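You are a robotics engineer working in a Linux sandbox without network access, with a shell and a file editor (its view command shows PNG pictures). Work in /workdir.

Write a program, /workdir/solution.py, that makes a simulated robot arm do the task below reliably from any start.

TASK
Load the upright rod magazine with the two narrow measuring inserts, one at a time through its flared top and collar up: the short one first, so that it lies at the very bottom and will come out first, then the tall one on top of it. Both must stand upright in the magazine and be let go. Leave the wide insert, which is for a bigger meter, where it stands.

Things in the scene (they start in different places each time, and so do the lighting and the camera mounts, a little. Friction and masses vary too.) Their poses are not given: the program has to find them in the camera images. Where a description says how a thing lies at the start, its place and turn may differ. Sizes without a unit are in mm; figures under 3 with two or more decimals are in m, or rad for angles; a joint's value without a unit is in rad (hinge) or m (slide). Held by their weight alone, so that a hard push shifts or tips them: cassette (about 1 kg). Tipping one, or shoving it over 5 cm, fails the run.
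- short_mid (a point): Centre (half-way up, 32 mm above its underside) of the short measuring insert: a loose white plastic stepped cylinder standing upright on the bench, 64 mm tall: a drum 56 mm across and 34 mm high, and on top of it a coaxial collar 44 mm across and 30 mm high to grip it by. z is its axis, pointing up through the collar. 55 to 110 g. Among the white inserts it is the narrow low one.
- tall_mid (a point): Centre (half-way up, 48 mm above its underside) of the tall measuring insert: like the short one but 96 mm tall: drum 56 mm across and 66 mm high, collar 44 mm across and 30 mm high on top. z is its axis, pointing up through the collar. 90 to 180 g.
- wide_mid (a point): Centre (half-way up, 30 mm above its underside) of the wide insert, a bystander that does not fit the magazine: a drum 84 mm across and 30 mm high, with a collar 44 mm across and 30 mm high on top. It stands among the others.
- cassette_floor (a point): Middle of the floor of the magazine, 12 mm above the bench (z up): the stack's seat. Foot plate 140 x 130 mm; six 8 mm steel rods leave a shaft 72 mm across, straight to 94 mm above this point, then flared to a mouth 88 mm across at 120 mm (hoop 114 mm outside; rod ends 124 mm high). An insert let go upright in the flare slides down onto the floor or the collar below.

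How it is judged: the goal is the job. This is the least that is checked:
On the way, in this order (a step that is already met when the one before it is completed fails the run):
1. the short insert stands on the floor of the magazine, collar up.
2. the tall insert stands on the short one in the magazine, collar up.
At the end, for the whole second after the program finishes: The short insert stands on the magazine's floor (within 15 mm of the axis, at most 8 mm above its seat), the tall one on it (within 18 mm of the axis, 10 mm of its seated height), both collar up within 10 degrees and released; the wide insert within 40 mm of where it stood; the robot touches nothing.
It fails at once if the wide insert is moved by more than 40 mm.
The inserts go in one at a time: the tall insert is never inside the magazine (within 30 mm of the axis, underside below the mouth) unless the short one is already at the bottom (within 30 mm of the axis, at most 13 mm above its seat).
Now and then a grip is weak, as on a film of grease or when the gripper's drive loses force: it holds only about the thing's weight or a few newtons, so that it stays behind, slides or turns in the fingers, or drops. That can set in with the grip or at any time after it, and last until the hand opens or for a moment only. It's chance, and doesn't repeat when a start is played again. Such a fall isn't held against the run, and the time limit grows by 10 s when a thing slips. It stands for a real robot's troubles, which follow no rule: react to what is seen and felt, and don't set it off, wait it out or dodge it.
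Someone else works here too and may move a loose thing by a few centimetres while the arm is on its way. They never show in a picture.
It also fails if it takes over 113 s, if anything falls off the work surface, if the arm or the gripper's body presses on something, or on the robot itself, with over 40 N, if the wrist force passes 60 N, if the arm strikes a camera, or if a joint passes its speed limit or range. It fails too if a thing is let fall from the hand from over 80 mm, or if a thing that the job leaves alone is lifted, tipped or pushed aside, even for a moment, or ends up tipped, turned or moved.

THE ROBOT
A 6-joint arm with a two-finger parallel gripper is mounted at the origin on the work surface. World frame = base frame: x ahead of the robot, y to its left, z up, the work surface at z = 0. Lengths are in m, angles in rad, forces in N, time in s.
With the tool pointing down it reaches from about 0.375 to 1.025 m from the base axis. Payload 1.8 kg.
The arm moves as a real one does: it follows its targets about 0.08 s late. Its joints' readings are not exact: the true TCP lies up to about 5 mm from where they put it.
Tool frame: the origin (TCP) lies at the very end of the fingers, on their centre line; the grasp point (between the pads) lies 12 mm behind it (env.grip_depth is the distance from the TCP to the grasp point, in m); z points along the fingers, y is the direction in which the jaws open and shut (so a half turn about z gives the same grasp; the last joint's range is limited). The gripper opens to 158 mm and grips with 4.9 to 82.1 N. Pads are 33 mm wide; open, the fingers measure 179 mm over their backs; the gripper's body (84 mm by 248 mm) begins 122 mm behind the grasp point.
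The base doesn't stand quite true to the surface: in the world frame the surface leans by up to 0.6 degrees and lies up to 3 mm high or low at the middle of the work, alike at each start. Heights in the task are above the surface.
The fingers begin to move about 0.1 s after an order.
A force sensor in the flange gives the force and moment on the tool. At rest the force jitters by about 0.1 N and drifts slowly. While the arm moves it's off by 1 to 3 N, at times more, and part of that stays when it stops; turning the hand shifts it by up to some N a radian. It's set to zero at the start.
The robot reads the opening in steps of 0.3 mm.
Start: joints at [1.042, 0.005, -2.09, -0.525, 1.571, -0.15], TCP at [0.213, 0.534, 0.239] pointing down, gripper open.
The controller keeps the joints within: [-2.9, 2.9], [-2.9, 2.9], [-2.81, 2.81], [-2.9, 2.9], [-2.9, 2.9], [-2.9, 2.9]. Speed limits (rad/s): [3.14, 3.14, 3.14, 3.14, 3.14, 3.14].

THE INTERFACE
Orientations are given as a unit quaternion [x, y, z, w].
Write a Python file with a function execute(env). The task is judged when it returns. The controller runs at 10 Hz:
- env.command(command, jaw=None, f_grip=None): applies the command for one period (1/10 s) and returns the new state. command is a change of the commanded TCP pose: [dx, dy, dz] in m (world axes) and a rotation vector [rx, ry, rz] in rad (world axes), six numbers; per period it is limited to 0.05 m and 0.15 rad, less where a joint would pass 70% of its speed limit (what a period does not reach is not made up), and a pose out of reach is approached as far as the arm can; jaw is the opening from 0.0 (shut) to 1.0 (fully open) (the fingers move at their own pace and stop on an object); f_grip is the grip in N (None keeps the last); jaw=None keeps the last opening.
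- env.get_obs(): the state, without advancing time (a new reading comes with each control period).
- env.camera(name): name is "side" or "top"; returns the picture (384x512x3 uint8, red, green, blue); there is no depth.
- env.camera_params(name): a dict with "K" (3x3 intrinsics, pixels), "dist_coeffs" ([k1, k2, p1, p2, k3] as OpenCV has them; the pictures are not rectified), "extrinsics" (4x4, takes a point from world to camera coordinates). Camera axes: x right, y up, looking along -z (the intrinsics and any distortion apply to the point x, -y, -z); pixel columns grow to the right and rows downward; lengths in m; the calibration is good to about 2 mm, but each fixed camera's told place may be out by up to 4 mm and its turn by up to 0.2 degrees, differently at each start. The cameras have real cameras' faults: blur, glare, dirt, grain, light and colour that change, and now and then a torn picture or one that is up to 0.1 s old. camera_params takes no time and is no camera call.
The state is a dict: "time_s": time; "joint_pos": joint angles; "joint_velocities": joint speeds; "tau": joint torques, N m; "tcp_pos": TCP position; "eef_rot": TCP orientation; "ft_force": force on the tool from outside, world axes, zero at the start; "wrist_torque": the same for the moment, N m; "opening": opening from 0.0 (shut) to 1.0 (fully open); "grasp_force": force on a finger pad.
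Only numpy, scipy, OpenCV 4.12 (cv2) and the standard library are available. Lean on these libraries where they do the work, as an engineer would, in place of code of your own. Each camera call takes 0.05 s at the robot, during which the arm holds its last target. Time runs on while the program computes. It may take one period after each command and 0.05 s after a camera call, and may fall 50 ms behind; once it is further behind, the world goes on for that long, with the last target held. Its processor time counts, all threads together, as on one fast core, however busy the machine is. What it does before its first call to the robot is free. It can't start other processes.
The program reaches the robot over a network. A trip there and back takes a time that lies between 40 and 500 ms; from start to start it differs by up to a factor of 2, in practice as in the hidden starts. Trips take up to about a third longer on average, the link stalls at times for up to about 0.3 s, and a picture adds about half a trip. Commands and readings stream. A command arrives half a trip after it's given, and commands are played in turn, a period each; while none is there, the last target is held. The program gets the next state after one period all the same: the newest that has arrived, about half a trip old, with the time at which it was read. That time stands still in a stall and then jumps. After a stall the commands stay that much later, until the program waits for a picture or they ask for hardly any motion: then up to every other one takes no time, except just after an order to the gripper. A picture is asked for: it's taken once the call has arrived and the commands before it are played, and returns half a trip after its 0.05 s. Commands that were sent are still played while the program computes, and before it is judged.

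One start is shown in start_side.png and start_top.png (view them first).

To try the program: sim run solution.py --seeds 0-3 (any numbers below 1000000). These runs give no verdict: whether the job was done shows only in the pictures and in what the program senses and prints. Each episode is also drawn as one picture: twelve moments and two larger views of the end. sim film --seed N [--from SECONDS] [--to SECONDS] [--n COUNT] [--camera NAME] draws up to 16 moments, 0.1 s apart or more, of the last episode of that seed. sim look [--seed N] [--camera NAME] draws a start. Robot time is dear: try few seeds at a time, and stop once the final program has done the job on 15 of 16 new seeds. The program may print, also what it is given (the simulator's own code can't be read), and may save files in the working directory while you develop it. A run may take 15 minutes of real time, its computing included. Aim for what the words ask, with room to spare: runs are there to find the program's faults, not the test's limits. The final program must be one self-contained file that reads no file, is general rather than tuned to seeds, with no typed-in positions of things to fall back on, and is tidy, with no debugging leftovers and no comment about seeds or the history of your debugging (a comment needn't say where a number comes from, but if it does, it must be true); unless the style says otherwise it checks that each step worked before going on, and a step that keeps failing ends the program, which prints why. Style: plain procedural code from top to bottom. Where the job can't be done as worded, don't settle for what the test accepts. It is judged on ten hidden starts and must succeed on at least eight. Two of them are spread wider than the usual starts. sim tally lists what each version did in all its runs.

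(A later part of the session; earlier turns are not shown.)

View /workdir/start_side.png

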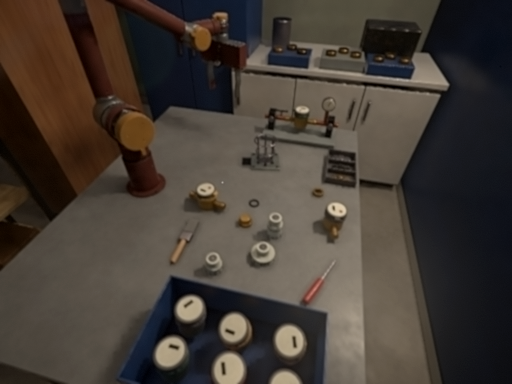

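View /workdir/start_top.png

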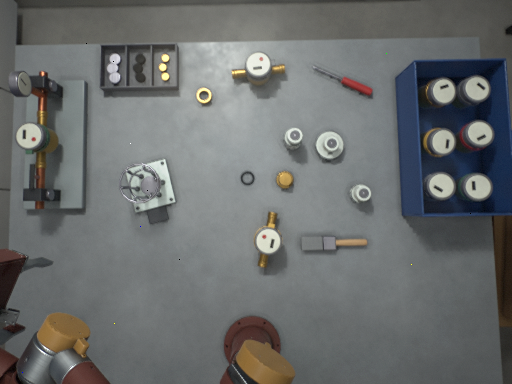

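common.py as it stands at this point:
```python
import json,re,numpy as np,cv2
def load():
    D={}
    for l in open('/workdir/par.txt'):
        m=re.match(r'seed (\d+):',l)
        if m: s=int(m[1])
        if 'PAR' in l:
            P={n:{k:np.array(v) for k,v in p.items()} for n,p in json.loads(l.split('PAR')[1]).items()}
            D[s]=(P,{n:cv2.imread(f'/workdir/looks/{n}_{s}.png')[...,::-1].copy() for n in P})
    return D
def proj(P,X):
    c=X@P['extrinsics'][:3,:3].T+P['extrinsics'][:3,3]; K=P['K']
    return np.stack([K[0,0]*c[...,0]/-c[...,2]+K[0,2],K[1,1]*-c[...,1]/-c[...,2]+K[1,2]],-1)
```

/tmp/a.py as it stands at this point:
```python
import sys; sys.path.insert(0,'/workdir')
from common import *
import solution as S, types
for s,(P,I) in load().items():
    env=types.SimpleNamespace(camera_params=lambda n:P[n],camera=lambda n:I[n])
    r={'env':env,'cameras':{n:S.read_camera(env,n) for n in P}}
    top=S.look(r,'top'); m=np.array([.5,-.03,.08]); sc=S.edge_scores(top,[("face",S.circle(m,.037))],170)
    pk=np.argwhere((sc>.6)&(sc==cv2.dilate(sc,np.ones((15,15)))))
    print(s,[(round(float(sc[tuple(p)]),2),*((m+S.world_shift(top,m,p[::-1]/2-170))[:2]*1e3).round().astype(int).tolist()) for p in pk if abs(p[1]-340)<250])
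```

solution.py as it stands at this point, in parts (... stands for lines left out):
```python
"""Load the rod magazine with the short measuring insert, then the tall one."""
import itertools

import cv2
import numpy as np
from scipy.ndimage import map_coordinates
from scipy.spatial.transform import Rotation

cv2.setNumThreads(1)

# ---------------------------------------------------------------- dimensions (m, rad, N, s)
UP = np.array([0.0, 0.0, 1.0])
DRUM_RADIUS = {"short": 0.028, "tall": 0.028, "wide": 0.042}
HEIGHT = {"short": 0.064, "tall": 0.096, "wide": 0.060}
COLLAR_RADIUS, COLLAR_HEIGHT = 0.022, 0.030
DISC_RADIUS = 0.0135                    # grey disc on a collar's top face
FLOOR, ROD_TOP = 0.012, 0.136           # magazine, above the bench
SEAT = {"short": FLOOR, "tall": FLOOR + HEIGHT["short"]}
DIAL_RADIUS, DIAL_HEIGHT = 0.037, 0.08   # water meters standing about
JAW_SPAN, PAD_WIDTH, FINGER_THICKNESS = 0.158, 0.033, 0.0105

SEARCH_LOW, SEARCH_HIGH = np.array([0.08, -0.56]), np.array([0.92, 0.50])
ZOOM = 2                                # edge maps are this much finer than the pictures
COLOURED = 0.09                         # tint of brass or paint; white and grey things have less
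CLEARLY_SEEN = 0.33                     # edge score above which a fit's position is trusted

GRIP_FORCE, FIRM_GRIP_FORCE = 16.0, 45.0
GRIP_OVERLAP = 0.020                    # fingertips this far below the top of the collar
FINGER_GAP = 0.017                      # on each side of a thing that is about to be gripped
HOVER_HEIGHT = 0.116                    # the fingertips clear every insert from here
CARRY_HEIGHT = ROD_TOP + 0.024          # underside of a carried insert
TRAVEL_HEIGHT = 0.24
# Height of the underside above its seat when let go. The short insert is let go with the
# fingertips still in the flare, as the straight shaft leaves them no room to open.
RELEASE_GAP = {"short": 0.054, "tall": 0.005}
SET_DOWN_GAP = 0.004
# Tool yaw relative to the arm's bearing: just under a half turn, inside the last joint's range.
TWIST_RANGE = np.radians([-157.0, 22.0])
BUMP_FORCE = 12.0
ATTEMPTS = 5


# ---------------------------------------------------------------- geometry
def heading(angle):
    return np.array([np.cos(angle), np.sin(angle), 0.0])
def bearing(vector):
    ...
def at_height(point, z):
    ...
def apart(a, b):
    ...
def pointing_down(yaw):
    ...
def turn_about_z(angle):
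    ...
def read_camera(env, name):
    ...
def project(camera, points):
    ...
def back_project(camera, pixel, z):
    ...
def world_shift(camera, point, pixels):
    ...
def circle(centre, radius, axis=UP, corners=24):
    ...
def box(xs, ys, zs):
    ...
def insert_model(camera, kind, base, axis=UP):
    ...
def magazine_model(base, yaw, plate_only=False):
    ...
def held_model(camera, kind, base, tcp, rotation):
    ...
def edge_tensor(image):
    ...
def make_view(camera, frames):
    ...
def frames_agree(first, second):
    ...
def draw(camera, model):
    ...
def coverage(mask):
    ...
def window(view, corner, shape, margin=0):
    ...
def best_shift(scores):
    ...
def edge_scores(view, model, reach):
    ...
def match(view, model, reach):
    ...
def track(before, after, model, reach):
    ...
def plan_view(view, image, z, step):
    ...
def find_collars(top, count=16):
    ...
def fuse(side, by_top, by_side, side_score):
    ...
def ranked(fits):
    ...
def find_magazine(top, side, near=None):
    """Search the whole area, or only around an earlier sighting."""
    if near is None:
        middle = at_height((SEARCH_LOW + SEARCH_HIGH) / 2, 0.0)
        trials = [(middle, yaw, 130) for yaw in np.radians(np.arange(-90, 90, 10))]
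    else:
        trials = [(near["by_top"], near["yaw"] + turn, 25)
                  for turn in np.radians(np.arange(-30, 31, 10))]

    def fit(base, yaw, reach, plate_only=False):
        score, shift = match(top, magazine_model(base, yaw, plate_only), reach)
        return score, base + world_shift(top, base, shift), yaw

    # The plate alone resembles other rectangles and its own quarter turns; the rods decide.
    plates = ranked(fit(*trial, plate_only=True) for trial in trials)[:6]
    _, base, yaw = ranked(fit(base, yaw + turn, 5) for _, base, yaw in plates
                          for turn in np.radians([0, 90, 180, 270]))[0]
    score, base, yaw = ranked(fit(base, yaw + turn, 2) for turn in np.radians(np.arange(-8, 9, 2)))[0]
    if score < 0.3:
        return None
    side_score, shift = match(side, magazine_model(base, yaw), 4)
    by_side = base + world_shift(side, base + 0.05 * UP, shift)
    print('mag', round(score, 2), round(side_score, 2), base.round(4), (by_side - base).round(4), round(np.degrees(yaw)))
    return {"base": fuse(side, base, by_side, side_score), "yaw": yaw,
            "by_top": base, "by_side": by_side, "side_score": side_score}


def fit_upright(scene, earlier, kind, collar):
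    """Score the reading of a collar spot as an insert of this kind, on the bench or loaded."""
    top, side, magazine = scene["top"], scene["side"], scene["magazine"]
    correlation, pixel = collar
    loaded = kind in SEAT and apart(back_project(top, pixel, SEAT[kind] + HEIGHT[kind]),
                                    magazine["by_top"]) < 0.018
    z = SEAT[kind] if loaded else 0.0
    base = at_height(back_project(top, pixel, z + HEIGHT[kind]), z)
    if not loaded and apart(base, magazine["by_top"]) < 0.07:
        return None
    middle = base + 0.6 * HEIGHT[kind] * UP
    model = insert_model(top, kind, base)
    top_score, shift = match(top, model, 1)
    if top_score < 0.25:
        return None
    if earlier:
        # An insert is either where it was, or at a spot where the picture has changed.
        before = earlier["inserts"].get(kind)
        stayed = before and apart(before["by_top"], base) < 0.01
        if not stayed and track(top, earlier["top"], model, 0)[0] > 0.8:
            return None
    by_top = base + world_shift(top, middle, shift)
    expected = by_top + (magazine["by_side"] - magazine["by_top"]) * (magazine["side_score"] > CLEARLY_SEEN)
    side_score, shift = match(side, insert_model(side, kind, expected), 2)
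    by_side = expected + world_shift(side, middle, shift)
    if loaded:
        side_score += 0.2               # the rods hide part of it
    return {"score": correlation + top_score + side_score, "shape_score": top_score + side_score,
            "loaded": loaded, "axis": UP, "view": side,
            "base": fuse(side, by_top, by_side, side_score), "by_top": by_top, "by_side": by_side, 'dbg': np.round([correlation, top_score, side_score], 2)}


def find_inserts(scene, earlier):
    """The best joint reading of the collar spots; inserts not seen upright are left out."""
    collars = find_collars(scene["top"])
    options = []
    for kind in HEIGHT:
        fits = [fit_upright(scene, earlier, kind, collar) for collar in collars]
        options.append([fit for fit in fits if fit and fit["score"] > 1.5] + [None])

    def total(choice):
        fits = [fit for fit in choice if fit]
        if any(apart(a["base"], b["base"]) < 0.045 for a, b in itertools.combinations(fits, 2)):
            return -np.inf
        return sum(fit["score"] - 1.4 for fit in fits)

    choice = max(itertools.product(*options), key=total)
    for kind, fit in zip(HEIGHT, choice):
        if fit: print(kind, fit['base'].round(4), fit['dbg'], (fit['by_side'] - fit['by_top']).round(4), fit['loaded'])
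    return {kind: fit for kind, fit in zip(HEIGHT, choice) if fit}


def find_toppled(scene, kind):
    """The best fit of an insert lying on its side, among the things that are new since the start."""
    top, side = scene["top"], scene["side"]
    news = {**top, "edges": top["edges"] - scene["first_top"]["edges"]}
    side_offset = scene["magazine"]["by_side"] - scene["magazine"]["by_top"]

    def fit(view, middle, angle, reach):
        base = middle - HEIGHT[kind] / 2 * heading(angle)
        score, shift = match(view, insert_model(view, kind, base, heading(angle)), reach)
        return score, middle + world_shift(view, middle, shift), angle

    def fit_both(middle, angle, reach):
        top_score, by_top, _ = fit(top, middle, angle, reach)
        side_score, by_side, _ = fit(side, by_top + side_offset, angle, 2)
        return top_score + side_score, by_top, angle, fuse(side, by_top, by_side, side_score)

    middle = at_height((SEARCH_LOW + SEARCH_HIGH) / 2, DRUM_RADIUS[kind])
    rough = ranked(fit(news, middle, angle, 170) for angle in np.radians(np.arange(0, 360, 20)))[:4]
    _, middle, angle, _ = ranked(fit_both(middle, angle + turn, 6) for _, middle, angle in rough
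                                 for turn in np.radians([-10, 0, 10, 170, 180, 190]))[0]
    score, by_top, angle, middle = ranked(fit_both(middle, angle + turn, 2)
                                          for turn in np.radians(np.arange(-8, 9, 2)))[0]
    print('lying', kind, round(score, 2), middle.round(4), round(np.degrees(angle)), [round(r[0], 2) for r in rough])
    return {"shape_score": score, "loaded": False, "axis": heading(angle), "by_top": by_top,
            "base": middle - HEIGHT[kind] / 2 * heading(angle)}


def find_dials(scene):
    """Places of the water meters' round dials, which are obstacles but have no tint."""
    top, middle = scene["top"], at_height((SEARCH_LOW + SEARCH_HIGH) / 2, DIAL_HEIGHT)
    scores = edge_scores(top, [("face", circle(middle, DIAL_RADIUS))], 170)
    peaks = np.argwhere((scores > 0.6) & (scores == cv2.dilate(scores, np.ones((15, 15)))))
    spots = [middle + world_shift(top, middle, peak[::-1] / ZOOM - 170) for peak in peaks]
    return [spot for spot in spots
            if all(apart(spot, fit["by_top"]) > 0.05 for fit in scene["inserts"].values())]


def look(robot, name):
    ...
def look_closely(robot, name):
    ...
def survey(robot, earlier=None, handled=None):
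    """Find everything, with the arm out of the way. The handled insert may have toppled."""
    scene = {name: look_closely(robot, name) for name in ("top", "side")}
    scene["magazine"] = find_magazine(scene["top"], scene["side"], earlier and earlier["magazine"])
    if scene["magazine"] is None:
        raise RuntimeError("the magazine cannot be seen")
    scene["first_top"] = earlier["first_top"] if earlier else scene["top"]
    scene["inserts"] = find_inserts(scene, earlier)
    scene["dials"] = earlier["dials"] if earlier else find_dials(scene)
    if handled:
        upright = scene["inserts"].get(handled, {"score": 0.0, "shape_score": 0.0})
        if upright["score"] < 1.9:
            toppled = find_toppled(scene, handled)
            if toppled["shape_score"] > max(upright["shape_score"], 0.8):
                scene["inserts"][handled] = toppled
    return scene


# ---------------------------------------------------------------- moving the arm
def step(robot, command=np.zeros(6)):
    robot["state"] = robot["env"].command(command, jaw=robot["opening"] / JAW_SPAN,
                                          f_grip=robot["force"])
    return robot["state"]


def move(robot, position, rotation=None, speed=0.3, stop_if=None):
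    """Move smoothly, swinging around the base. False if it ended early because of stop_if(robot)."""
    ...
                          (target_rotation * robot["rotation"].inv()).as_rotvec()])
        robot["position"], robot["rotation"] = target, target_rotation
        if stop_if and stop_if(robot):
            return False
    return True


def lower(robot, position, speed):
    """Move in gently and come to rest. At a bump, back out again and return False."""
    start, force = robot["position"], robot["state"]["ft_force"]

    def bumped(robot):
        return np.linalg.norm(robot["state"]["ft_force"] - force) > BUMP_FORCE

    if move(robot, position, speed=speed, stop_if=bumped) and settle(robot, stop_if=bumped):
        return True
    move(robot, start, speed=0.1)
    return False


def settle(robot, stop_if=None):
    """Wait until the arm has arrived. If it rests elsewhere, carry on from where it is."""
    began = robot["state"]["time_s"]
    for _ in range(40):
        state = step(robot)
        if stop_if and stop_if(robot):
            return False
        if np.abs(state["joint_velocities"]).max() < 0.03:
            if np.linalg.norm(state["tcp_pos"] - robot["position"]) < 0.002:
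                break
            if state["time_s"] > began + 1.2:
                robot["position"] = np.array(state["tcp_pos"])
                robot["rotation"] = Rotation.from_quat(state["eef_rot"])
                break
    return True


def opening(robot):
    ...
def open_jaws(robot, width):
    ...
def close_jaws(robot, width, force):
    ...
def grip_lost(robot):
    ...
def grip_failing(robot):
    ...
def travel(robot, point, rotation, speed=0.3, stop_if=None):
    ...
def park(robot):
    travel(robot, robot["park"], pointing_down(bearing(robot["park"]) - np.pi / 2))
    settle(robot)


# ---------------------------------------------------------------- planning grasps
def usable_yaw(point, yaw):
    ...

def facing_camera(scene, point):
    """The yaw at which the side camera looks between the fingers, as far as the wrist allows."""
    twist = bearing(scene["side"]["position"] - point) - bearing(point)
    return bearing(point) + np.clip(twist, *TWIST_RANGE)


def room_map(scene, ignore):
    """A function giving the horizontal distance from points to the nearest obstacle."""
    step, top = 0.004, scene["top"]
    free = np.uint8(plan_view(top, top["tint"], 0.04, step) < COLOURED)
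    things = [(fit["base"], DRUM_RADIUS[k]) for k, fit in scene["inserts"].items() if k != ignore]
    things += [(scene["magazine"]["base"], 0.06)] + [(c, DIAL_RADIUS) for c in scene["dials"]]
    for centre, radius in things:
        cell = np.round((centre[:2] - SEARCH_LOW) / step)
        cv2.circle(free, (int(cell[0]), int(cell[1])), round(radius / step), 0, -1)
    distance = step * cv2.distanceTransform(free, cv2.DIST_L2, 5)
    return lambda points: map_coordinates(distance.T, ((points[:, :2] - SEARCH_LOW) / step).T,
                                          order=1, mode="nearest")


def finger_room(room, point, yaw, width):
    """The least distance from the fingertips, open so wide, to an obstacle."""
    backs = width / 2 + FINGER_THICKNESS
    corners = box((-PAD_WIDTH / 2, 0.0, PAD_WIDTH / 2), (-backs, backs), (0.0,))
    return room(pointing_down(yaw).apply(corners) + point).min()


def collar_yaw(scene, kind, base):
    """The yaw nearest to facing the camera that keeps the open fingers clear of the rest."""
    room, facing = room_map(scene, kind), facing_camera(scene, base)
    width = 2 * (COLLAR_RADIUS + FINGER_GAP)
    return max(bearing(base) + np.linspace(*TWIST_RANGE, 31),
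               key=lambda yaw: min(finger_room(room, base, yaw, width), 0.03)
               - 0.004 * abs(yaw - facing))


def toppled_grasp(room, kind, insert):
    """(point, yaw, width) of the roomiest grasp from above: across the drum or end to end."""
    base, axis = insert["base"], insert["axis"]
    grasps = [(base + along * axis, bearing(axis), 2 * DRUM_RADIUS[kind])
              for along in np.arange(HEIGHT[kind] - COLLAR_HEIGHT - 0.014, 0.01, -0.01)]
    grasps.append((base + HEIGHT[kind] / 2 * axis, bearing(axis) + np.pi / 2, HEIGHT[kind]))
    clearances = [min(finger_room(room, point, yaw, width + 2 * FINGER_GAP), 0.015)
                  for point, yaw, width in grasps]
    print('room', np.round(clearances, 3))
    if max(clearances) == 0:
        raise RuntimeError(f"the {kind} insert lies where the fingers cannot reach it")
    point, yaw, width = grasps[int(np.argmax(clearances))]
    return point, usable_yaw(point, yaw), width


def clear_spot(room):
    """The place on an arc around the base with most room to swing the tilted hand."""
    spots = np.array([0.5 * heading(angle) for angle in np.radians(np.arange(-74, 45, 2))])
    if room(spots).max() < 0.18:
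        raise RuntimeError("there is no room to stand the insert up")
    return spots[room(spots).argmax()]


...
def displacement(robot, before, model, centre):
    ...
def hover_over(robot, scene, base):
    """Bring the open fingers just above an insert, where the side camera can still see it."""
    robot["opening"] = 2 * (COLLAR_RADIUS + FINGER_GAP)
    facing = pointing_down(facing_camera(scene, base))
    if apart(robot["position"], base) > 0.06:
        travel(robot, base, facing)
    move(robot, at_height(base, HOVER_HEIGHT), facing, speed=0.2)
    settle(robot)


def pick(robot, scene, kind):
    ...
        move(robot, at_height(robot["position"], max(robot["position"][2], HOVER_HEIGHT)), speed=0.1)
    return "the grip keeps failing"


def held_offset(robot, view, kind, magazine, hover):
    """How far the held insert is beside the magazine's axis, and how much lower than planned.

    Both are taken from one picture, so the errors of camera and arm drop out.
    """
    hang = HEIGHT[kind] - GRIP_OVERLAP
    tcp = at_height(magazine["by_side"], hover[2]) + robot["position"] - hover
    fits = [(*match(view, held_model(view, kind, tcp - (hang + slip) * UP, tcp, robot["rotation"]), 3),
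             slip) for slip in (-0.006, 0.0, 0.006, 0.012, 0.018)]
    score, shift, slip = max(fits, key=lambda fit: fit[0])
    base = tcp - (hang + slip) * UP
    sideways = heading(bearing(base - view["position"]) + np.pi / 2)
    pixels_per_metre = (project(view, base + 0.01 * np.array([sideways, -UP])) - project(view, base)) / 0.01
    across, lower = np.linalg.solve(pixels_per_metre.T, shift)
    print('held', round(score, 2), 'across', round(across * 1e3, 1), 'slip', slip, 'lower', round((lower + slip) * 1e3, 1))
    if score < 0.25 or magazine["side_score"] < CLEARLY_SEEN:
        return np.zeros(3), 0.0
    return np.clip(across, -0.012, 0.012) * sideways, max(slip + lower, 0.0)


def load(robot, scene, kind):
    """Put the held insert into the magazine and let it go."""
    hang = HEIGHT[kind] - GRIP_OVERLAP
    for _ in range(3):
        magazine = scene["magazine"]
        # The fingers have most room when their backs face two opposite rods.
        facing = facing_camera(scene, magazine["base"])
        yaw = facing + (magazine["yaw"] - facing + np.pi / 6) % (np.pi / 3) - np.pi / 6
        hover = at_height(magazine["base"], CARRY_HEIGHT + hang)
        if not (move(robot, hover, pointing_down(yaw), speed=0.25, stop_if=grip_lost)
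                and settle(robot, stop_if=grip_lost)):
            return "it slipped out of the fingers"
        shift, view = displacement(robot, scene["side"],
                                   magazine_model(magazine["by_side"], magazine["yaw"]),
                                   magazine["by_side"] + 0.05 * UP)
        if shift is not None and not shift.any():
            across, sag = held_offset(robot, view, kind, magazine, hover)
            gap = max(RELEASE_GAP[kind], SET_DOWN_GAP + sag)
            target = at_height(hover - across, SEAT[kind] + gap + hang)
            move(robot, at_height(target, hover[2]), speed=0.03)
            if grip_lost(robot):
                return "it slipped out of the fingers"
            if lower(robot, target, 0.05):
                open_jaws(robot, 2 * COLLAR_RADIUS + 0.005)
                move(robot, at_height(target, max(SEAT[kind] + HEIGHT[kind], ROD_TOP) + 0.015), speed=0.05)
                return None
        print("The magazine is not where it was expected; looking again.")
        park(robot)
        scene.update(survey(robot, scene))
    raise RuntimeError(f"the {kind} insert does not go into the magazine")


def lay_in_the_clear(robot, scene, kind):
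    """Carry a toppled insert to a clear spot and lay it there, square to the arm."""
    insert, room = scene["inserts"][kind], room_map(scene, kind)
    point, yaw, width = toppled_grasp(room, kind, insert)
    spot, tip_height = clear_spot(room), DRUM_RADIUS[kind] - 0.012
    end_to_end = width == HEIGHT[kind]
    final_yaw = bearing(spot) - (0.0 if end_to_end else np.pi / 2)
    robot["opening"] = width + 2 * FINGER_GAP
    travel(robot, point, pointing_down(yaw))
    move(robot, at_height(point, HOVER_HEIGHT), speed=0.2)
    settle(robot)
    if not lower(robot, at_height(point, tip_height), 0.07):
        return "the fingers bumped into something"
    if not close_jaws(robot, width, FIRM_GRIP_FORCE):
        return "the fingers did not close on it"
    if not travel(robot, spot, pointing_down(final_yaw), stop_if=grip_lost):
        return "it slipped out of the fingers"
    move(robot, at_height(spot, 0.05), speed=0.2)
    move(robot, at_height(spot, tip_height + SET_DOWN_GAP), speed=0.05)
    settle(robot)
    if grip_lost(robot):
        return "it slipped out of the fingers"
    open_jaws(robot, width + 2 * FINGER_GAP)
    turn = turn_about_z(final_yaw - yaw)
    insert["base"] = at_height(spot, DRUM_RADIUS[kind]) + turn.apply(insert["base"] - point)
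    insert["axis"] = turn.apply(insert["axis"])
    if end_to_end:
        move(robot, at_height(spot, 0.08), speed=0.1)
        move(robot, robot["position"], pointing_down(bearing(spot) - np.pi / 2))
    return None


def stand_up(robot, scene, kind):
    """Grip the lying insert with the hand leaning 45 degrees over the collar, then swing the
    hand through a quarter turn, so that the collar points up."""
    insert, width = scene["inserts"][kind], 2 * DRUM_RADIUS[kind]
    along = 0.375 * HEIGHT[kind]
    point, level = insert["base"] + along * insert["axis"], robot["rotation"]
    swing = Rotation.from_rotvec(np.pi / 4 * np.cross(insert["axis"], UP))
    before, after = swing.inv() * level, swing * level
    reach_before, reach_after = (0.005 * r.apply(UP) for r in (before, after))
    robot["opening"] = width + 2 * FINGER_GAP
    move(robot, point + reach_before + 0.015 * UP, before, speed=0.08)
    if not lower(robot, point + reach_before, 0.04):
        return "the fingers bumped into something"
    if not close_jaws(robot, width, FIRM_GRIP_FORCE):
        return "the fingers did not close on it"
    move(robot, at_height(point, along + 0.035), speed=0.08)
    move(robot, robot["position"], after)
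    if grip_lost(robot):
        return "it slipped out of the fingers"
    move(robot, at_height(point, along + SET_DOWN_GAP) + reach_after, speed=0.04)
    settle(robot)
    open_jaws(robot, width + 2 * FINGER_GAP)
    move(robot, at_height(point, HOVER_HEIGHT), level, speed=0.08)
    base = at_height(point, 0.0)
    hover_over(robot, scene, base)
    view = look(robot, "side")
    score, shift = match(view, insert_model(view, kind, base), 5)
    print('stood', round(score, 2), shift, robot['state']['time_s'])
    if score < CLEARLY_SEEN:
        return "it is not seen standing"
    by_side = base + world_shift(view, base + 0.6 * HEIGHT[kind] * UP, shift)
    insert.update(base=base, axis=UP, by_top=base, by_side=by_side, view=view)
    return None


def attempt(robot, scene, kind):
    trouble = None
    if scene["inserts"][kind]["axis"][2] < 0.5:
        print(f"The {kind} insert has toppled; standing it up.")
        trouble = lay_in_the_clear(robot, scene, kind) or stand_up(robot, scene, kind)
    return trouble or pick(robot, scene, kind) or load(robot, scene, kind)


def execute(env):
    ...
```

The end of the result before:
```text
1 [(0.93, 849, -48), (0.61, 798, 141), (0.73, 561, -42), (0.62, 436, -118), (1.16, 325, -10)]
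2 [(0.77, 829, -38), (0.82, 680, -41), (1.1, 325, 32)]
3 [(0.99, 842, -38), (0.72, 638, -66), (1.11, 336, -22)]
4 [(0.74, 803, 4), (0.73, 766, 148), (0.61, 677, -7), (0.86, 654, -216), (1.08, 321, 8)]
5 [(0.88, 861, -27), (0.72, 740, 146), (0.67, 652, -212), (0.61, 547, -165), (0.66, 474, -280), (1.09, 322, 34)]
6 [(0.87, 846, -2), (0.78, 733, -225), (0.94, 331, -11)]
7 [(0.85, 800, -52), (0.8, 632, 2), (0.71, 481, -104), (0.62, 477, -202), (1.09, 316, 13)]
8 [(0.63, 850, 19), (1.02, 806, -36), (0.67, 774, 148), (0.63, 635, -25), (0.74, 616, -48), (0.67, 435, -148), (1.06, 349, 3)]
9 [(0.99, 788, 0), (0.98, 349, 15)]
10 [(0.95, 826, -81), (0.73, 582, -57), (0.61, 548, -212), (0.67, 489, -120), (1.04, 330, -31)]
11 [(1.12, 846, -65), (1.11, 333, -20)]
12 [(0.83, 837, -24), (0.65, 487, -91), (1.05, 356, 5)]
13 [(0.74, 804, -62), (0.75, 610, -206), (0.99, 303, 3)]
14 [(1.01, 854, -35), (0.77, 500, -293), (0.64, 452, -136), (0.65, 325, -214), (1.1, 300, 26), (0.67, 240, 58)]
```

```bash
cd /workdir; sed -i 's/(scores > 0.6) \& (scores == cv2.dilate(scores, np.ones((15/(scores > 0.72) \& (scores == cv2.dilate(scores, np.ones((15/; s/np.arange(-74, 45, 2)/np.arange(-74, 31, 2)/' solution.py; cat > inj.sh <<'E'
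cat solution.py inj_tail.py rec_tail.py > dev2.py; sim run dev2.py --seeds $1
E
bash inj.sh 10-13 | grep -v '^    wide'
```

```text
seed 10: ran (69.44 s, 1.83 s of it while the program computed)
  peaks (forces smoothed over 0.04 s; joint_speed as a share of its limit): {'wrist_N': 11.29, 'joint_speed': 0.3}
  printed:
    mag 0.69 0.6 [0.4823 0.1005 0.    ] [-0.0037  0.0097  0.    ] -20
    short [ 0.5536 -0.2289  0.    ] [0.91 0.83 0.69] [-0.0019  0.0078  0.    ] False
    tall [ 0.4874 -0.3585  0.    ] [0.91 0.81 0.7 ] [-0.0012  0.0064  0.    ] False
    track 0.94 [-0.01 -0.08] 8.6583
    INJECT 14.0917
    15.1 short it slipped out of the fingers
    The short insert was not loaded: it slipped out of the fingers.
    mag 0.7 0.59 [0.4823 0.1004 0.    ] [-0.0037  0.0099  0.    ] -20
    short [ 0.5312 -0.1716  0.    ] [0.95 0.9  0.65] [-0.0015  0.0072  0.    ] False
    tall [ 0.4874 -0.3585  0.    ] [0.91 0.8  0.75] [-0.0013  0.0064  0.    ] False
    track 0.92 [ 0.06 -0.06] 27.1083
    track 0.71 [ 0.03 -0.11] 34.05
    held 0.74 across -2.8 slip 0.0 lower -6.9
    39.0583 short None
    mag 0.67 0.6 [0.4823 0.1005 0.    ] [-0.0037  0.0101 -0.    ] -20
    short [0.4781 0.1029 0.012 ] [0.92 0.72 0.47] [-0.0026  0.0105  0.    ] True
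    tall [ 0.4875 -0.3585  0.    ] [0.91 0.81 0.7 ] [-0.0012  0.0064 -0.    ] False
    track 0.9 [0.04 0.03] 50.5333
    track 0.74 [ 0.01 -0.05] 57.525
    held 0.71 across -2.8 slip 0.0 lower -8.6
    61.7917 tall None
    mag 0.64 0.5 [0.4823 0.1004 0.    ] [-0.004   0.0103  0.    ] -20
    tall [0.4791 0.1083 0.076 ] [0.87 0.75 0.65] [-0.0042  0.0129  0.    ] True
    Both inserts are loaded.
    LOG 4924794
seed 11: ran (100.87 s, 2.62 s of it while the program computed)
  peaks (forces smoothed over 0.04 s; joint_speed as a share of its limit): {'wrist_N': 7.32, 'joint_speed': 0.41}
  printed:
    mag 0.59 0.57 [0.4603 0.2456 0.    ] [0.0037 0.0051 0.    ] -26
    short [ 0.5246 -0.3398  0.    ] [0.87 0.66 0.71] [0.0035 0.0025 0.    ] False
    tall [ 0.4475 -0.1542  0.    ] [0.89 0.75 0.68] [0.0026 0.0026 0.    ] False
    track 0.84 [-0.02  0.01] 9.75
    INJECT 15.7083
    16.9417 short it slipped out of the fingers
    The short insert was not loaded: it slipped out of the fingers.
    mag 0.59 0.56 [0.4603 0.2456 0.    ] [0.0036 0.0057 0.    ] -26
    tall [ 0.4478 -0.1541  0.    ] [0.88 0.68 0.74] [0.0028 0.003  0.    ] False
    lying short 1.51 [ 0.5411 -0.1714  0.028 ] 106 [0.63, 0.45, 0.43, 0.39]
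    The short insert has toppled; standing it up.
    room [0.015 0.015 0.015]
    stood 0.57 [-0.52381298  0.70959666] 52.9167
    track 0.94 [ 0.03 -0.01] 53.975
    track 0.86 [-0.02  0.  ] 63.95
    held 0.61 across 0.6 slip 0.0 lower -7.2
    69.1 short None
    mag 0.56 0.52 [0.4602 0.246  0.    ] [0.0038 0.0055 0.    ] -26
    short [0.4522 0.2404 0.012 ] [0.87 0.58 0.47] [-0.0043 -0.0024  0.    ] True
    tall [ 0.4477 -0.1538  0.    ] [0.74 0.41 0.61] [0.002  0.0015 0.    ] False
    track 0.75 [-0.01 -0.05] 80.6583
    track 0.87 [-0.03 -0.  ] 88.2333
    held 0.66 across 1.3 slip -0.006 lower -9.2
    93.0417 tall None
    mag 0.55 0.42 [0.4606 0.2459 0.    ] [0.0044 0.0043 0.    ] -28
    tall [0.4624 0.2538 0.076 ] [0.87 0.69 0.52] [ 0.0004  0.0118 -0.    ] True
    Both inserts are loaded.
    LOG 5157870
seed 12: ran (102.75 s, 2.83 s of it while the program computed)
  peaks (forces smoothed over 0.04 s; joint_speed as a share of its limit): {'wrist_N': 9.92, 'joint_speed': 0.41}
  printed:
    mag 0.73 0.48 [0.5153 0.307  0.    ] [-0.008   0.0003  0.    ] -18
    short [0.6927 0.0868 0.    ] [0.93 0.87 0.63] [-0.0074  0.0064  0.    ] False
    tall [ 0.4727 -0.2227  0.    ] [0.91 0.74 0.69] [-0.0041  0.0013  0.    ] False
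    track 1.0 [0.   0.01] 9.4583
    INJECT 15.275
    16.5 short it slipped out of the fingers
    The short insert was not loaded: it slipped out of the fingers.
    mag 0.73 0.49 [0.5154 0.307  0.    ] [-0.008   0.0001  0.    ] -18
    tall [ 0.4729 -0.2229  0.    ] [0.9  0.74 0.7 ] [-0.0042  0.0008  0.    ] False
    lying short 1.77 [0.7605 0.1128 0.028 ] 184 [0.75, 0.59, 0.58, 0.56]
    The short insert has toppled; standing it up.
    room [0.015 0.015 0.   ]
    stood 0.73 [-1.00941113  1.03723453] 53.3833
    track 1.01 [-0.   -0.01] 54.55
    track 0.9 [-0.    0.05] 64.8167
    held 0.47 across -0.4 slip -0.006 lower -6.0
    70.1083 short None
    mag 0.72 0.52 [0.5155 0.3071 0.    ] [-0.0082  0.0003  0.    ] -18
    short [0.5069 0.3013 0.012 ] [0.77 0.5  0.65] [-0.0112  0.0087  0.    ] True
    tall [ 0.4729 -0.2228  0.    ] [0.91 0.74 0.68] [-0.0043  0.0011  0.    ] False
    track 1.01 [0.01 0.01] 81.725
    track 0.88 [0.01 0.02] 89.825
    held 0.63 across 0.0 slip 0.006 lower -3.1
    94.575 tall None
    mag 0.62 0.5 [0.5155 0.3075 0.    ] [-0.0076 -0.0004  0.    ] -18
    tall [0.5087 0.3137 0.076 ] [0.82 0.68 0.8 ] [-0.0106  0.0079  0.    ] True
    Both inserts are loaded.
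    LOG 5164596
seed 13: ran (92.91 s, 2.78 s of it while the program computed)
  peaks (forces smoothed over 0.04 s; joint_speed as a share of its limit): {'wrist_N': 8.76, 'joint_speed': 0.42}; upsets: ['short was moved 32 mm at 6.1 s']
  printed:
    mag 0.74 0.6 [0.6061 0.2276 0.    ] [-0.0073  0.0039  0.    ] 346
    short [ 0.5526 -0.0673  0.    ] [0.94 0.87 0.62] [-0.007  0.002  0.   ] False
    tall [ 0.7008 -0.1603  0.    ] [0.92 0.85 0.72] [-0.0055  0.0024  0.    ] False
    track 0.86 [-5.68  4.16] 8.425
    track 0.86 [-5.68  4.16] 8.425
    track 0.89 [-0.01 -0.03] 16.1333
    held 0.46 across -3.2 slip 0.0 lower -5.5
    20.8667 short None
    mag 0.73 0.56 [0.6062 0.2276 0.    ] [-0.0068  0.0044  0.    ] 346
    short [0.5995 0.2237 0.012 ] [0.84 0.63 0.5 ] [-0.0042  0.0037 -0.    ] True
    tall [ 0.7008 -0.1604  0.    ] [0.92 0.83 0.71] [-0.0056  0.0025  0.    ] False
    track 1.01 [-0. -0.] 31.7833
    INJECT 36.775
    37.75 tall it slipped out of the fingers
    The tall insert was not loaded: it slipped out of the fingers.
    mag 0.73 0.56 [0.6062 0.2276 0.    ] [-0.0068  0.0044 -0.    ] 346
    short [0.5995 0.2238 0.012 ] [0.83 0.62 0.5 ] [-0.0041  0.0037 -0.    ] True
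    lying tall 1.57 [ 0.5735 -0.0285  0.028 ] 184 [0.82, 0.58, 0.47, 0.44]
    The tall insert has toppled; standing it up.
    room [0.015 0.015 0.015 0.015 0.015 0.015]
    stood 0.7 [-2.97100428 -1.27267392] 71.3417
    track 1.0 [-0.01  0.  ] 72.1833
    track 0.87 [-0.02 -0.02] 81.3333
    held 0.3 across -3.0 slip 0.0 lower -8.0
    85.475 tall None
    mag 0.64 0.51 [0.6062 0.2301 0.    ] [-0.0075  0.0029  0.    ] 346
    short [0.7995 0.1435 0.    ] [0.76 0.53 0.34] [ 0.0016 -0.0047  0.    ] False
    tall [0.6    0.2375 0.076 ] [0.75 0.64 0.58] [-0.0064  0.005  -0.    ] True
    Both inserts are loaded.
    LOG 5125827
seed 10 drawn, picture: /workdir/pics/film_44_10.png
seed 11 drawn, picture: /workdir/pics/film_44_11.png
seed 12 drawn, picture: /workdir/pics/film_44_12.png
seed 13 drawn, picture: /workdir/pics/film_44_13.png
4 run
```

```bash
cd /workdir; sim film --seed 12 --from 27 --to 54 --n 16; sim tally | tail -2; ls -t pics | head -1; cp pics/$(ls -t pics | head -1) /tmp/f.png
```

View /tmp/f.png

View /workdir/pics/film_44_13.png

```text
picture: /workdir/pics/part_0_12.png
version 7, dev2.py: 4 runs, on seeds 10-13; peak wrist force 11 N, highest fall 137 mm, largest shift of a thing to be left alone 3 mm
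The program as it stands hasn't run.
part_0_12.png
```

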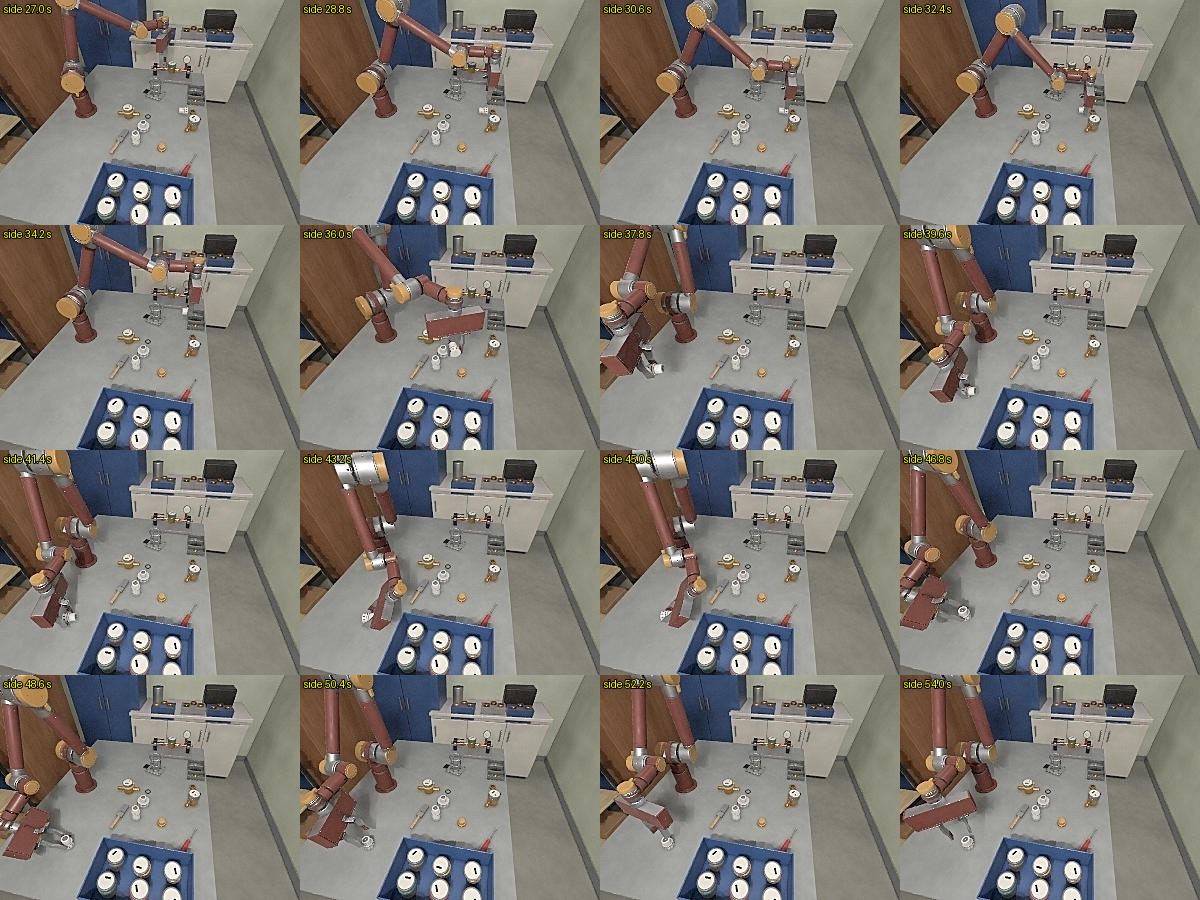

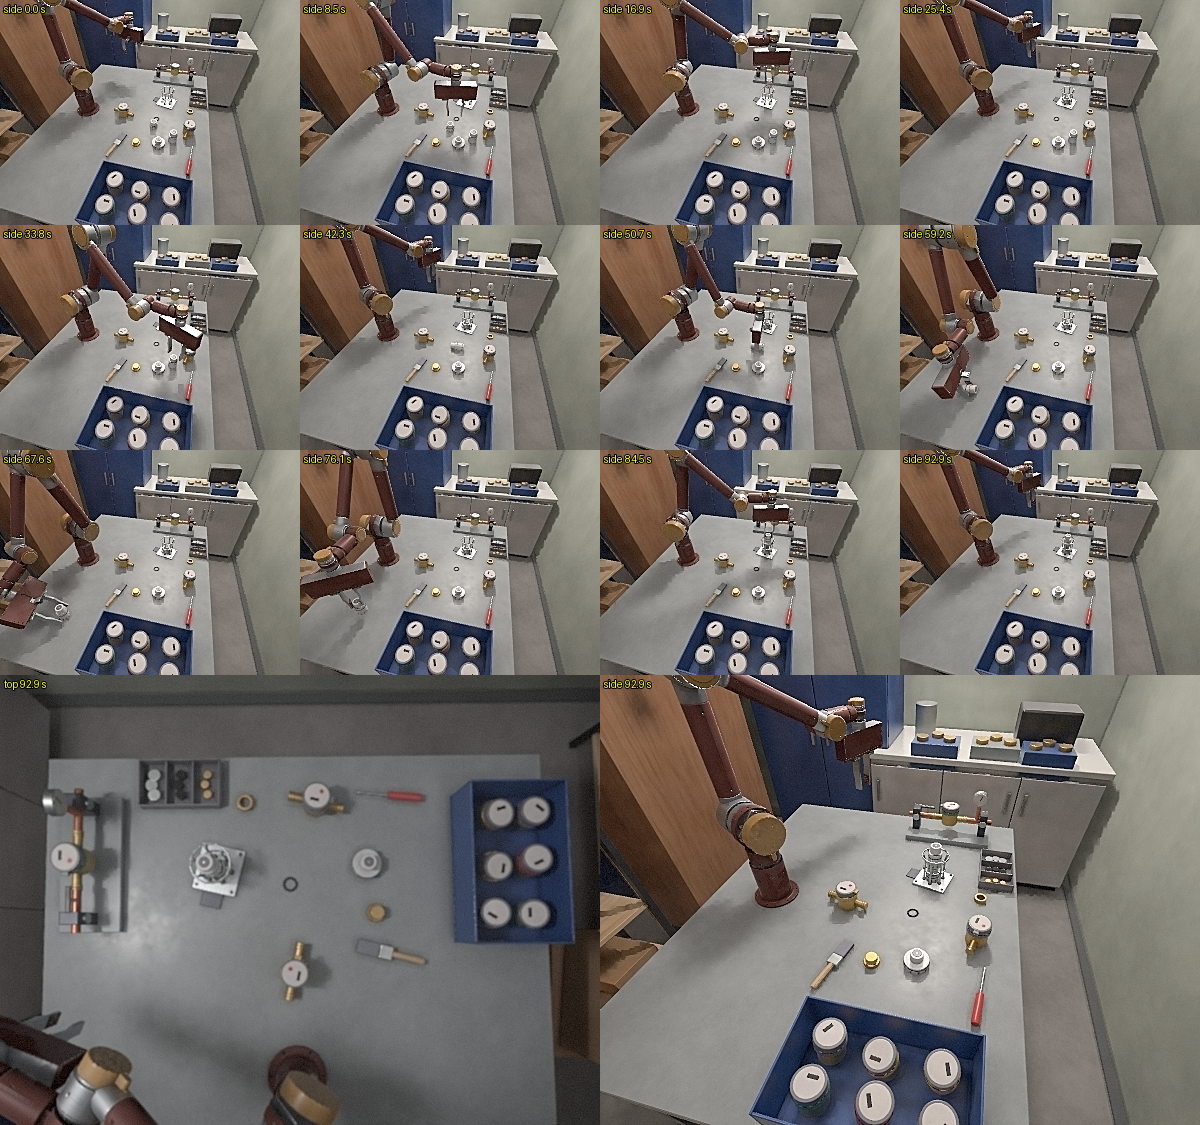

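```bash
cd /workdir; cp solution.py v3.py; python3 - <<'E'
import re
s=open('solution.py').read()
def rep(a,b):
    global s
    assert s.count(a)==1,a
    s=s.replace(a,b)
def between(a,b,new):
    global s
    i=s.index(a); j=s.index(b,i) if b else len(s); s=s[:i]+new+s[j:]
s=re.sub(r"\n +print\('(mag|TORN|track|held|lying|room|stood)'.*","",s)
s=re.sub(r"\n +print\(robot\['state'\].*","",s)
rep('''    for kind, fit in zip(HEIGHT, choice):
        if fit: print(kind, fit['base'].round(4), fit['dbg'], (fit['by_side'] - fit['by_top']).round(4), fit['loaded'])
''','')
rep('"""Load the rod magazine with the short measuring insert, then the tall one."""','''"""Load the rod magazine with the short measuring insert, then the tall one.

The things are found by matching the edges of drawn shape models to both cameras' pictures.
Each insert is looked at again from just above it, taken by its collar, lined up with the
magazine in the side picture, lowered and let go; a new survey then checks that it is in place.
An insert that slips is taken again, and stood up first if it has toppled.
"""''')
between('# Height of the underside above','# Tool yaw relative','''# Height of the underside above its seat when let go. The short insert is let go with the
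# fingertips in the flare, as the straight shaft leaves them hardly any room to open. The tall
# one is let go where shut fingers could not press on it, had it slipped out on the way down.
RELEASE_GAP = {"short": 0.054, "tall": 0.017}
SET_DOWN_GAP = 0.004
''')
rep('trials = [(middle, yaw, 130) for','trials = [(middle, yaw, SEARCH_REACH) for')
rep('fit(news, middle, angle, 170) for angle in np.radians(np.arange(0, 360, 20)))[:4]','fit(news, middle, angle, SEARCH_REACH)\n                   for angle in np.radians(np.arange(0, 360, 20)))[:4]')
rep('DIAL_RADIUS))], 170)','DIAL_RADIUS))], SEARCH_REACH)'); rep('ZOOM - 170)','ZOOM - SEARCH_REACH)')
rep('ZOOM = 2 ','SEARCH_REACH = 160                      # pixels from the middle of that area in the top picture\nZOOM = 2 ')
rep('SEARCH_LOW, SEARCH_HIGH = ','# The part of the bench that is searched (x, y).\nSEARCH_LOW, SEARCH_HIGH = ')
between('    side_score, shift = match(side, magazine_model','def find_inserts','''    side_score, shift = match(side, magazine_model(base, yaw), 4)
    by_side = base + world_shift(side, base + 0.05 * UP, shift)
    return {"base": fuse(side, base, by_side, side_score), "yaw": yaw,
            "by_top": base, "by_side": by_side, "side_score": side_score}


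def side_search(scene, by_top):
    """Where the side camera should see a thing, given how the cameras differ on the magazine,
    and how many pixels around that to search."""
    magazine = scene["magazine"]
    if magazine["side_score"] < CLEARLY_SEEN:
        return by_top, 3
    return by_top + magazine["by_side"] - magazine["by_top"], 2


def fit_upright(scene, earlier, kind, collar):
    """Score the reading of a collar spot as an insert of this kind, on the bench or loaded."""
    top, side, shaft = scene["top"], scene["side"], scene["magazine"]["by_top"]
    correlation, pixel = collar
    loaded = kind in SEAT and apart(back_project(top, pixel, SEAT[kind] + HEIGHT[kind]), shaft) < 0.018
    z = SEAT[kind] if loaded else 0.0
    base = at_height(back_project(top, pixel, z + HEIGHT[kind]), z)
    if not loaded and apart(base, shaft) < 0.06:
        return None
    middle = base + 0.6 * HEIGHT[kind] * UP
    top_model = insert_model(top, kind, base)
    top_score, shift = match(top, top_model, 1)
    if top_score < 0.25:
        return None
    by_top = base + world_shift(top, middle, shift)
    expected, reach = side_search(scene, by_top)
    side_model = insert_model(side, kind, expected)
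    side_score, shift = match(side, side_model, reach)
    by_side = expected + world_shift(side, middle, shift)
    shape_score = top_score + side_score
    if earlier:
        # An insert is either where it was, or at a spot that did not look like one before.
        before = earlier["inserts"].get(kind)
        stayed = before and apart(before["by_top"], base) < 0.01
        if not stayed and (match(earlier["top"], top_model, 1)[0]
                           + match(earlier["side"], side_model, reach)[0]) > 0.85 * shape_score:
            return None
    if loaded:
        shape_score += 0.2              # makes up for what the rods hide
    return {"score": correlation + shape_score, "shape_score": shape_score, "loaded": loaded,
            "base": fuse(side, by_top, by_side, side_score), "axis": UP,
            "by_top": by_top, "by_side": by_side, "view": side}


''')
rep('''    side_offset = scene["magazine"]["by_side"] - scene["magazine"]["by_top"]
''','')
rep('''        side_score, by_side, _ = fit(side, by_top + side_offset, angle, 2)
''','''        expected, side_reach = side_search(scene, by_top)
        side_score, by_side, _ = fit(side, expected, angle, side_reach)
''')
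rep('''            if toppled["shape_score"] > max(upright["shape_score"], 0.8):
''','''            if (toppled["shape_score"] > max(upright["shape_score"], 0.9)
                    and apart(toppled["by_top"], scene["magazine"]["by_top"]) > 0.06):
''')
between('def lower(','def settle','''def lower(robot, position, speed, holding=False):
    """Move in gently and come to rest. False at a bump, or when a held thing is lost."""
    force = robot["state"]["ft_force"]

    def upset(robot):
        bumped = np.linalg.norm(robot["state"]["ft_force"] - force) > BUMP_FORCE
        return bumped or (holding and grip_lost(robot))

    return move(robot, position, speed=speed, stop_if=upset) and settle(robot, stop_if=upset)


''')
between('def room_map','def collar_yaw','''def room_map(scene, ignore):
    """Horizontal distance to the nearest obstacle, on a grid over the search area."""
    top = scene["top"]
    free = np.uint8(plan_view(top, top["tint"], 0.04, ROOM_STEP) < COLOURED)
    things = [(fit["base"], DRUM_RADIUS[k]) for k, fit in scene["inserts"].items() if k != ignore]
    things += [(scene["magazine"]["base"], 0.06)] + [(c, DIAL_RADIUS) for c in scene["dials"]]
    for centre, radius in things:
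        cell = np.round((centre[:2] - SEARCH_LOW) / ROOM_STEP)
        cv2.circle(free, (int(cell[0]), int(cell[1])), round(radius / ROOM_STEP), 0, -1)
    return ROOM_STEP * cv2.distanceTransform(free, cv2.DIST_L2, 5)


def room_at(room, points):
    cells = (points[:, :2] - SEARCH_LOW) / ROOM_STEP
    return map_coordinates(room.T, cells.T, order=1, mode="nearest")


def finger_room(room, point, yaw, width):
    """The least distance from the fingertips, open so wide, to an obstacle."""
    backs = width / 2 + FINGER_THICKNESS
    corners = box((-PAD_WIDTH / 2, 0.0, PAD_WIDTH / 2), (-backs, backs), (0.0,))
    return room_at(room, pointing_down(yaw).apply(corners) + point).min()


''')
rep('ZOOM = 2 ','ROOM_STEP = 0.004                       # cell of the obstacle map\nZOOM = 2 ')
rep('''    if room(spots).max() < 0.18:
        raise RuntimeError("there is no room to stand the insert up")
    return spots[room(spots).argmax()]''','''    clearances = room_at(room, spots)
    if clearances.max() < 0.17:
        raise RuntimeError("there is no room to stand the insert up")
    return spots[clearances.argmax()]''')
rep('''    if max(clearances) == 0:
        raise RuntimeError(f"the {kind} insert lies where the fingers cannot reach it")
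    point, yaw, width = grasps[int(np.argmax(clearances))]
''','''    point, yaw, width = grasps[int(np.argmax(clearances))]
    if max(clearances) == 0 or np.hypot(*point[:2]) < INNER_REACH:
        raise RuntimeError(f"the {kind} insert lies where the fingers cannot reach it")
''')
rep('BUMP_FORCE = 12.0','INNER_REACH = 0.375\nBUMP_FORCE = 12.0')
rep('''        settle(robot)
        if not grip_lost(robot):
            lower(robot, at_height(base, hang + SET_DOWN_GAP), 0.07)
''','''        settle(robot)
        # Put it back, but keep the fingertips above the collar, in case it drops out first.
        if not grip_lost(robot) and robot["position"][2] > HEIGHT[kind]:
            lower(robot, at_height(base, HEIGHT[kind]), 0.07, holding=True)
''')
rep('max(slip + lower, 0.0)','np.clip(slip + down, 0.0, GRIP_OVERLAP)'); rep('across, lower = np','across, down = np')
rep('''    pixels_per_metre = (project(view, base + 0.01 * np.array([sideways, -UP])) - project(view, base)) / 0.01
''','''    nudged = base + 0.01 * np.array([sideways, -UP])
    pixels_per_metre = (project(view, nudged) - project(view, base)) / 0.01
''')
rep('''    Both are taken from one picture, so the errors of camera and arm drop out.''','''    The side camera sees both the insert and the magazine, so its errors and the arm's drop out.''')
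rep('''                move(robot, at_height(target, max(SEAT[kind] + HEIGHT[kind], ROD_TOP) + 0.015), speed=0.05)
''','''                clear = max(SEAT[kind] + HEIGHT[kind], ROD_TOP) + 0.015
                move(robot, at_height(target, clear), speed=0.05)
''')
rep('''    if not close_jaws(robot, width, FIRM_GRIP_FORCE):
        return "the fingers did not close on it"
    if not travel(robot, spot, pointing_down(final_yaw), stop_if=grip_lost):
        return "it slipped out of the fingers"
    move(robot, at_height(spot, 0.05), speed=0.2)
    move(robot, at_height(spot, tip_height + SET_DOWN_GAP), speed=0.05)
    settle(robot)
    if grip_lost(robot):
        return "it slipped out of the fingers"
''','''    if not close_jaws(robot, width, FIRM_GRIP_FORCE):
        open_jaws(robot, width + 2 * FINGER_GAP)
        return "the fingers did not close on it"
    if not (travel(robot, spot, pointing_down(final_yaw), stop_if=grip_lost)
            and move(robot, at_height(spot, 0.07), speed=0.2, stop_if=grip_lost)):
        return "it slipped out of the fingers"
    lower(robot, at_height(spot, tip_height + SET_DOWN_GAP), 0.06, holding=True)
    if grip_lost(robot):
        return "it slipped out of the fingers"
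''')
rep('''    if not close_jaws(robot, width, FIRM_GRIP_FORCE):
        return "the fingers did not close on it"
''','''    if not close_jaws(robot, width, FIRM_GRIP_FORCE):
        open_jaws(robot, width + 2 * FINGER_GAP)
        return "the fingers did not close on it"
''')
rep('''    move(robot, at_height(point, along + SET_DOWN_GAP) + reach_after, speed=0.04)
    settle(robot)
''','''    lower(robot, at_height(point, along + SET_DOWN_GAP) + reach_after, 0.04, holding=True)
''')
between('def attempt(',None,'''def put_in(robot, scene, kind):
    """Work on one insert until a survey shows it in the magazine; returns that survey."""
    for _ in range(ATTEMPTS):
        trouble = None
        if scene["inserts"][kind]["axis"][2] < 0.5:
            print(f"The {kind} insert has toppled; standing it up.")
            trouble = lay_in_the_clear(robot, scene, kind) or stand_up(robot, scene, kind)
        trouble = trouble or pick(robot, scene, kind) or load(robot, scene, kind)
        if trouble:
            print(f"Trouble with the {kind} insert: {trouble}.")
        park(robot)
        scene = survey_for(robot, kind, scene)
        if scene["inserts"][kind]["loaded"]:
            print(f"The {kind} insert is in the magazine.")
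            return scene
    raise RuntimeError(f"the {kind} insert was not loaded in {ATTEMPTS} attempts")


def execute(env):
    state = env.get_obs()
    robot = {"env": env, "state": state, "opening": JAW_SPAN, "force": GRIP_FORCE, "held_width": 0.0,
             "position": np.array(state["tcp_pos"]), "rotation": Rotation.from_quat(state["eef_rot"]),
             "park": np.array(state["tcp_pos"]),
             "cameras": {name: read_camera(env, name) for name in ("top", "side")}}
    try:
        scene = survey_for(robot, "short")
        scene = put_in(robot, scene, "short")
        if "tall" not in scene["inserts"]:
            scene = survey_for(robot, "tall", scene)
        put_in(robot, scene, "tall")
    except RuntimeError as reason:
        print(f"Stopped: {reason}.")
''')
rep('''    if scene["magazine"] is None:
        raise RuntimeError("the magazine cannot be seen")
''','''    if scene["magazine"] is None:
        return None
''')
rep('''    if handled:
        upright''','''    if earlier and handled:
        upright''')
rep('''The handled insert may have toppled."""''','''The handled insert may have toppled.

    None if the magazine is not found.
    """''')
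rep('''

# ---------------------------------------------------------------- moving the arm''','''

def survey_for(robot, kind, earlier=None):
    """A survey that shows the magazine and this insert; the first must show all three inserts."""
    for _ in range(3):
        scene = survey(robot, earlier, kind)
        if scene and all(k in scene["inserts"] for k in ([kind] if earlier else HEIGHT)):
            return scene
    if scene is None:
        raise RuntimeError("the magazine cannot be seen")
    raise RuntimeError(f"the {kind} insert is seen neither standing nor lying" if earlier
                       else "the three inserts cannot all be seen")


# ---------------------------------------------------------------- moving the arm''')
rep('''        scene.update(survey(robot, scene))
''','''        scene.update(survey(robot, scene) or {})
''')
open('solution.py','w').write(s)
E
cat > /tmp/a.py <<'E'
import sys; sys.path.insert(0,'/workdir')
from common import *
import solution as S, types, pickle, glob
for s,(P,I) in load().items():
    env=types.SimpleNamespace(camera_params=lambda n:P[n],camera=lambda n:I[n])
    r={'env':env,'cameras':{n:S.read_camera(env,n) for n in P}}
    sc=S.survey(r); col=S.find_collars(sc['top']); own=[]; M=[]
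    for k in S.HEIGHT:
        px=S.project(sc['top'],sc['inserts'][k]['by_top']+S.HEIGHT[k]*S.UP); c=min(col,key=lambda c:np.linalg.norm(c[1]-px)); own.append(id(c))
        M.append([(S.fit_upright(sc,None,q,c) or {'score':0})['score'] for q in S.HEIGHT])
    M=np.array(M); junk=max([(S.fit_upright(sc,None,q,c) or {'score':0})['score'] for c in col if id(c) not in own for q in S.HEIGHT])
    print(s,np.diag(M).round(2),'swap st %.2f sw %.2f junk %.2f'%(M[0,0]+M[1,1]-M[0,1]-M[1,0],M[0,0]+M[2,2]-M[0,2]-M[2,0],junk))
E
python3 /tmp/a.py; cat solution.py | awk 'length>104' 
```

```text
1 [2.54 2.51 2.82] swap st 0.81 sw 1.32 junk 1.49
2 [2.46 2.55 2.42] swap st 0.85 sw 1.17 junk 0.00
3 [2.48 2.37 2.71] swap st 0.82 sw 1.09 junk 1.29
4 [2.39 2.37 2.66] swap st 0.71 sw 0.93 junk 1.38
5 [2.01 2.11 2.31] swap st 0.07 sw 0.92 junk 0.00
6 [2.22 2.39 2.65] swap st 0.61 sw 1.04 junk 1.15
7 [2.4  2.42 2.38] swap st 0.66 sw 1.03 junk 1.95
8 [2.51 2.49 2.66] swap st 0.96 sw 1.15 junk 0.00
9 [2.06 2.09 2.46] swap st 0.29 sw 1.28 junk 0.00
10 [2.45 2.44 2.8 ] swap st 0.86 sw 1.03 junk 1.49
11 [2.07 1.9  2.18] swap st 0.62 sw 0.86 junk 1.29
12 [2.44 2.32 2.69] swap st 0.59 sw 1.18 junk 1.33
13 [2.43 2.46 2.69] swap st 0.74 sw 1.19 junk 1.56
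14 [2.11 2.27 2.49] swap st 0.50 sw 0.68 junk 1.27
15 [2.54 2.45 2.59] swap st 0.93 sw 0.81 junk 1.31
16 [2.46 2.44 2.66] swap st 0.96 sw 1.00 junk 1.27
17 [2.36 2.42 2.52] swap st 0.77 sw 1.32 junk 1.17
18 [2.32 2.08 2.64] swap st 0.78 sw 1.01 junk 1.37
19 [2.21 2.44 2.71] swap st 0.54 sw 1.05 junk 1.39
20 [2.54 2.5  2.67] swap st 0.90 sw 1.34 junk 1.27
21 [2.4 2.4 2.6] swap st 0.78 sw 0.91 junk 1.89
22 [2.46 2.32 2.64] swap st 0.80 sw 0.83 junk 1.36
23 [2.42 2.41 2.61] swap st 0.84 sw 1.07 junk 1.23
24 [2.52 2.45 2.66] swap st 1.05 sw 1.17 junk 1.34
```

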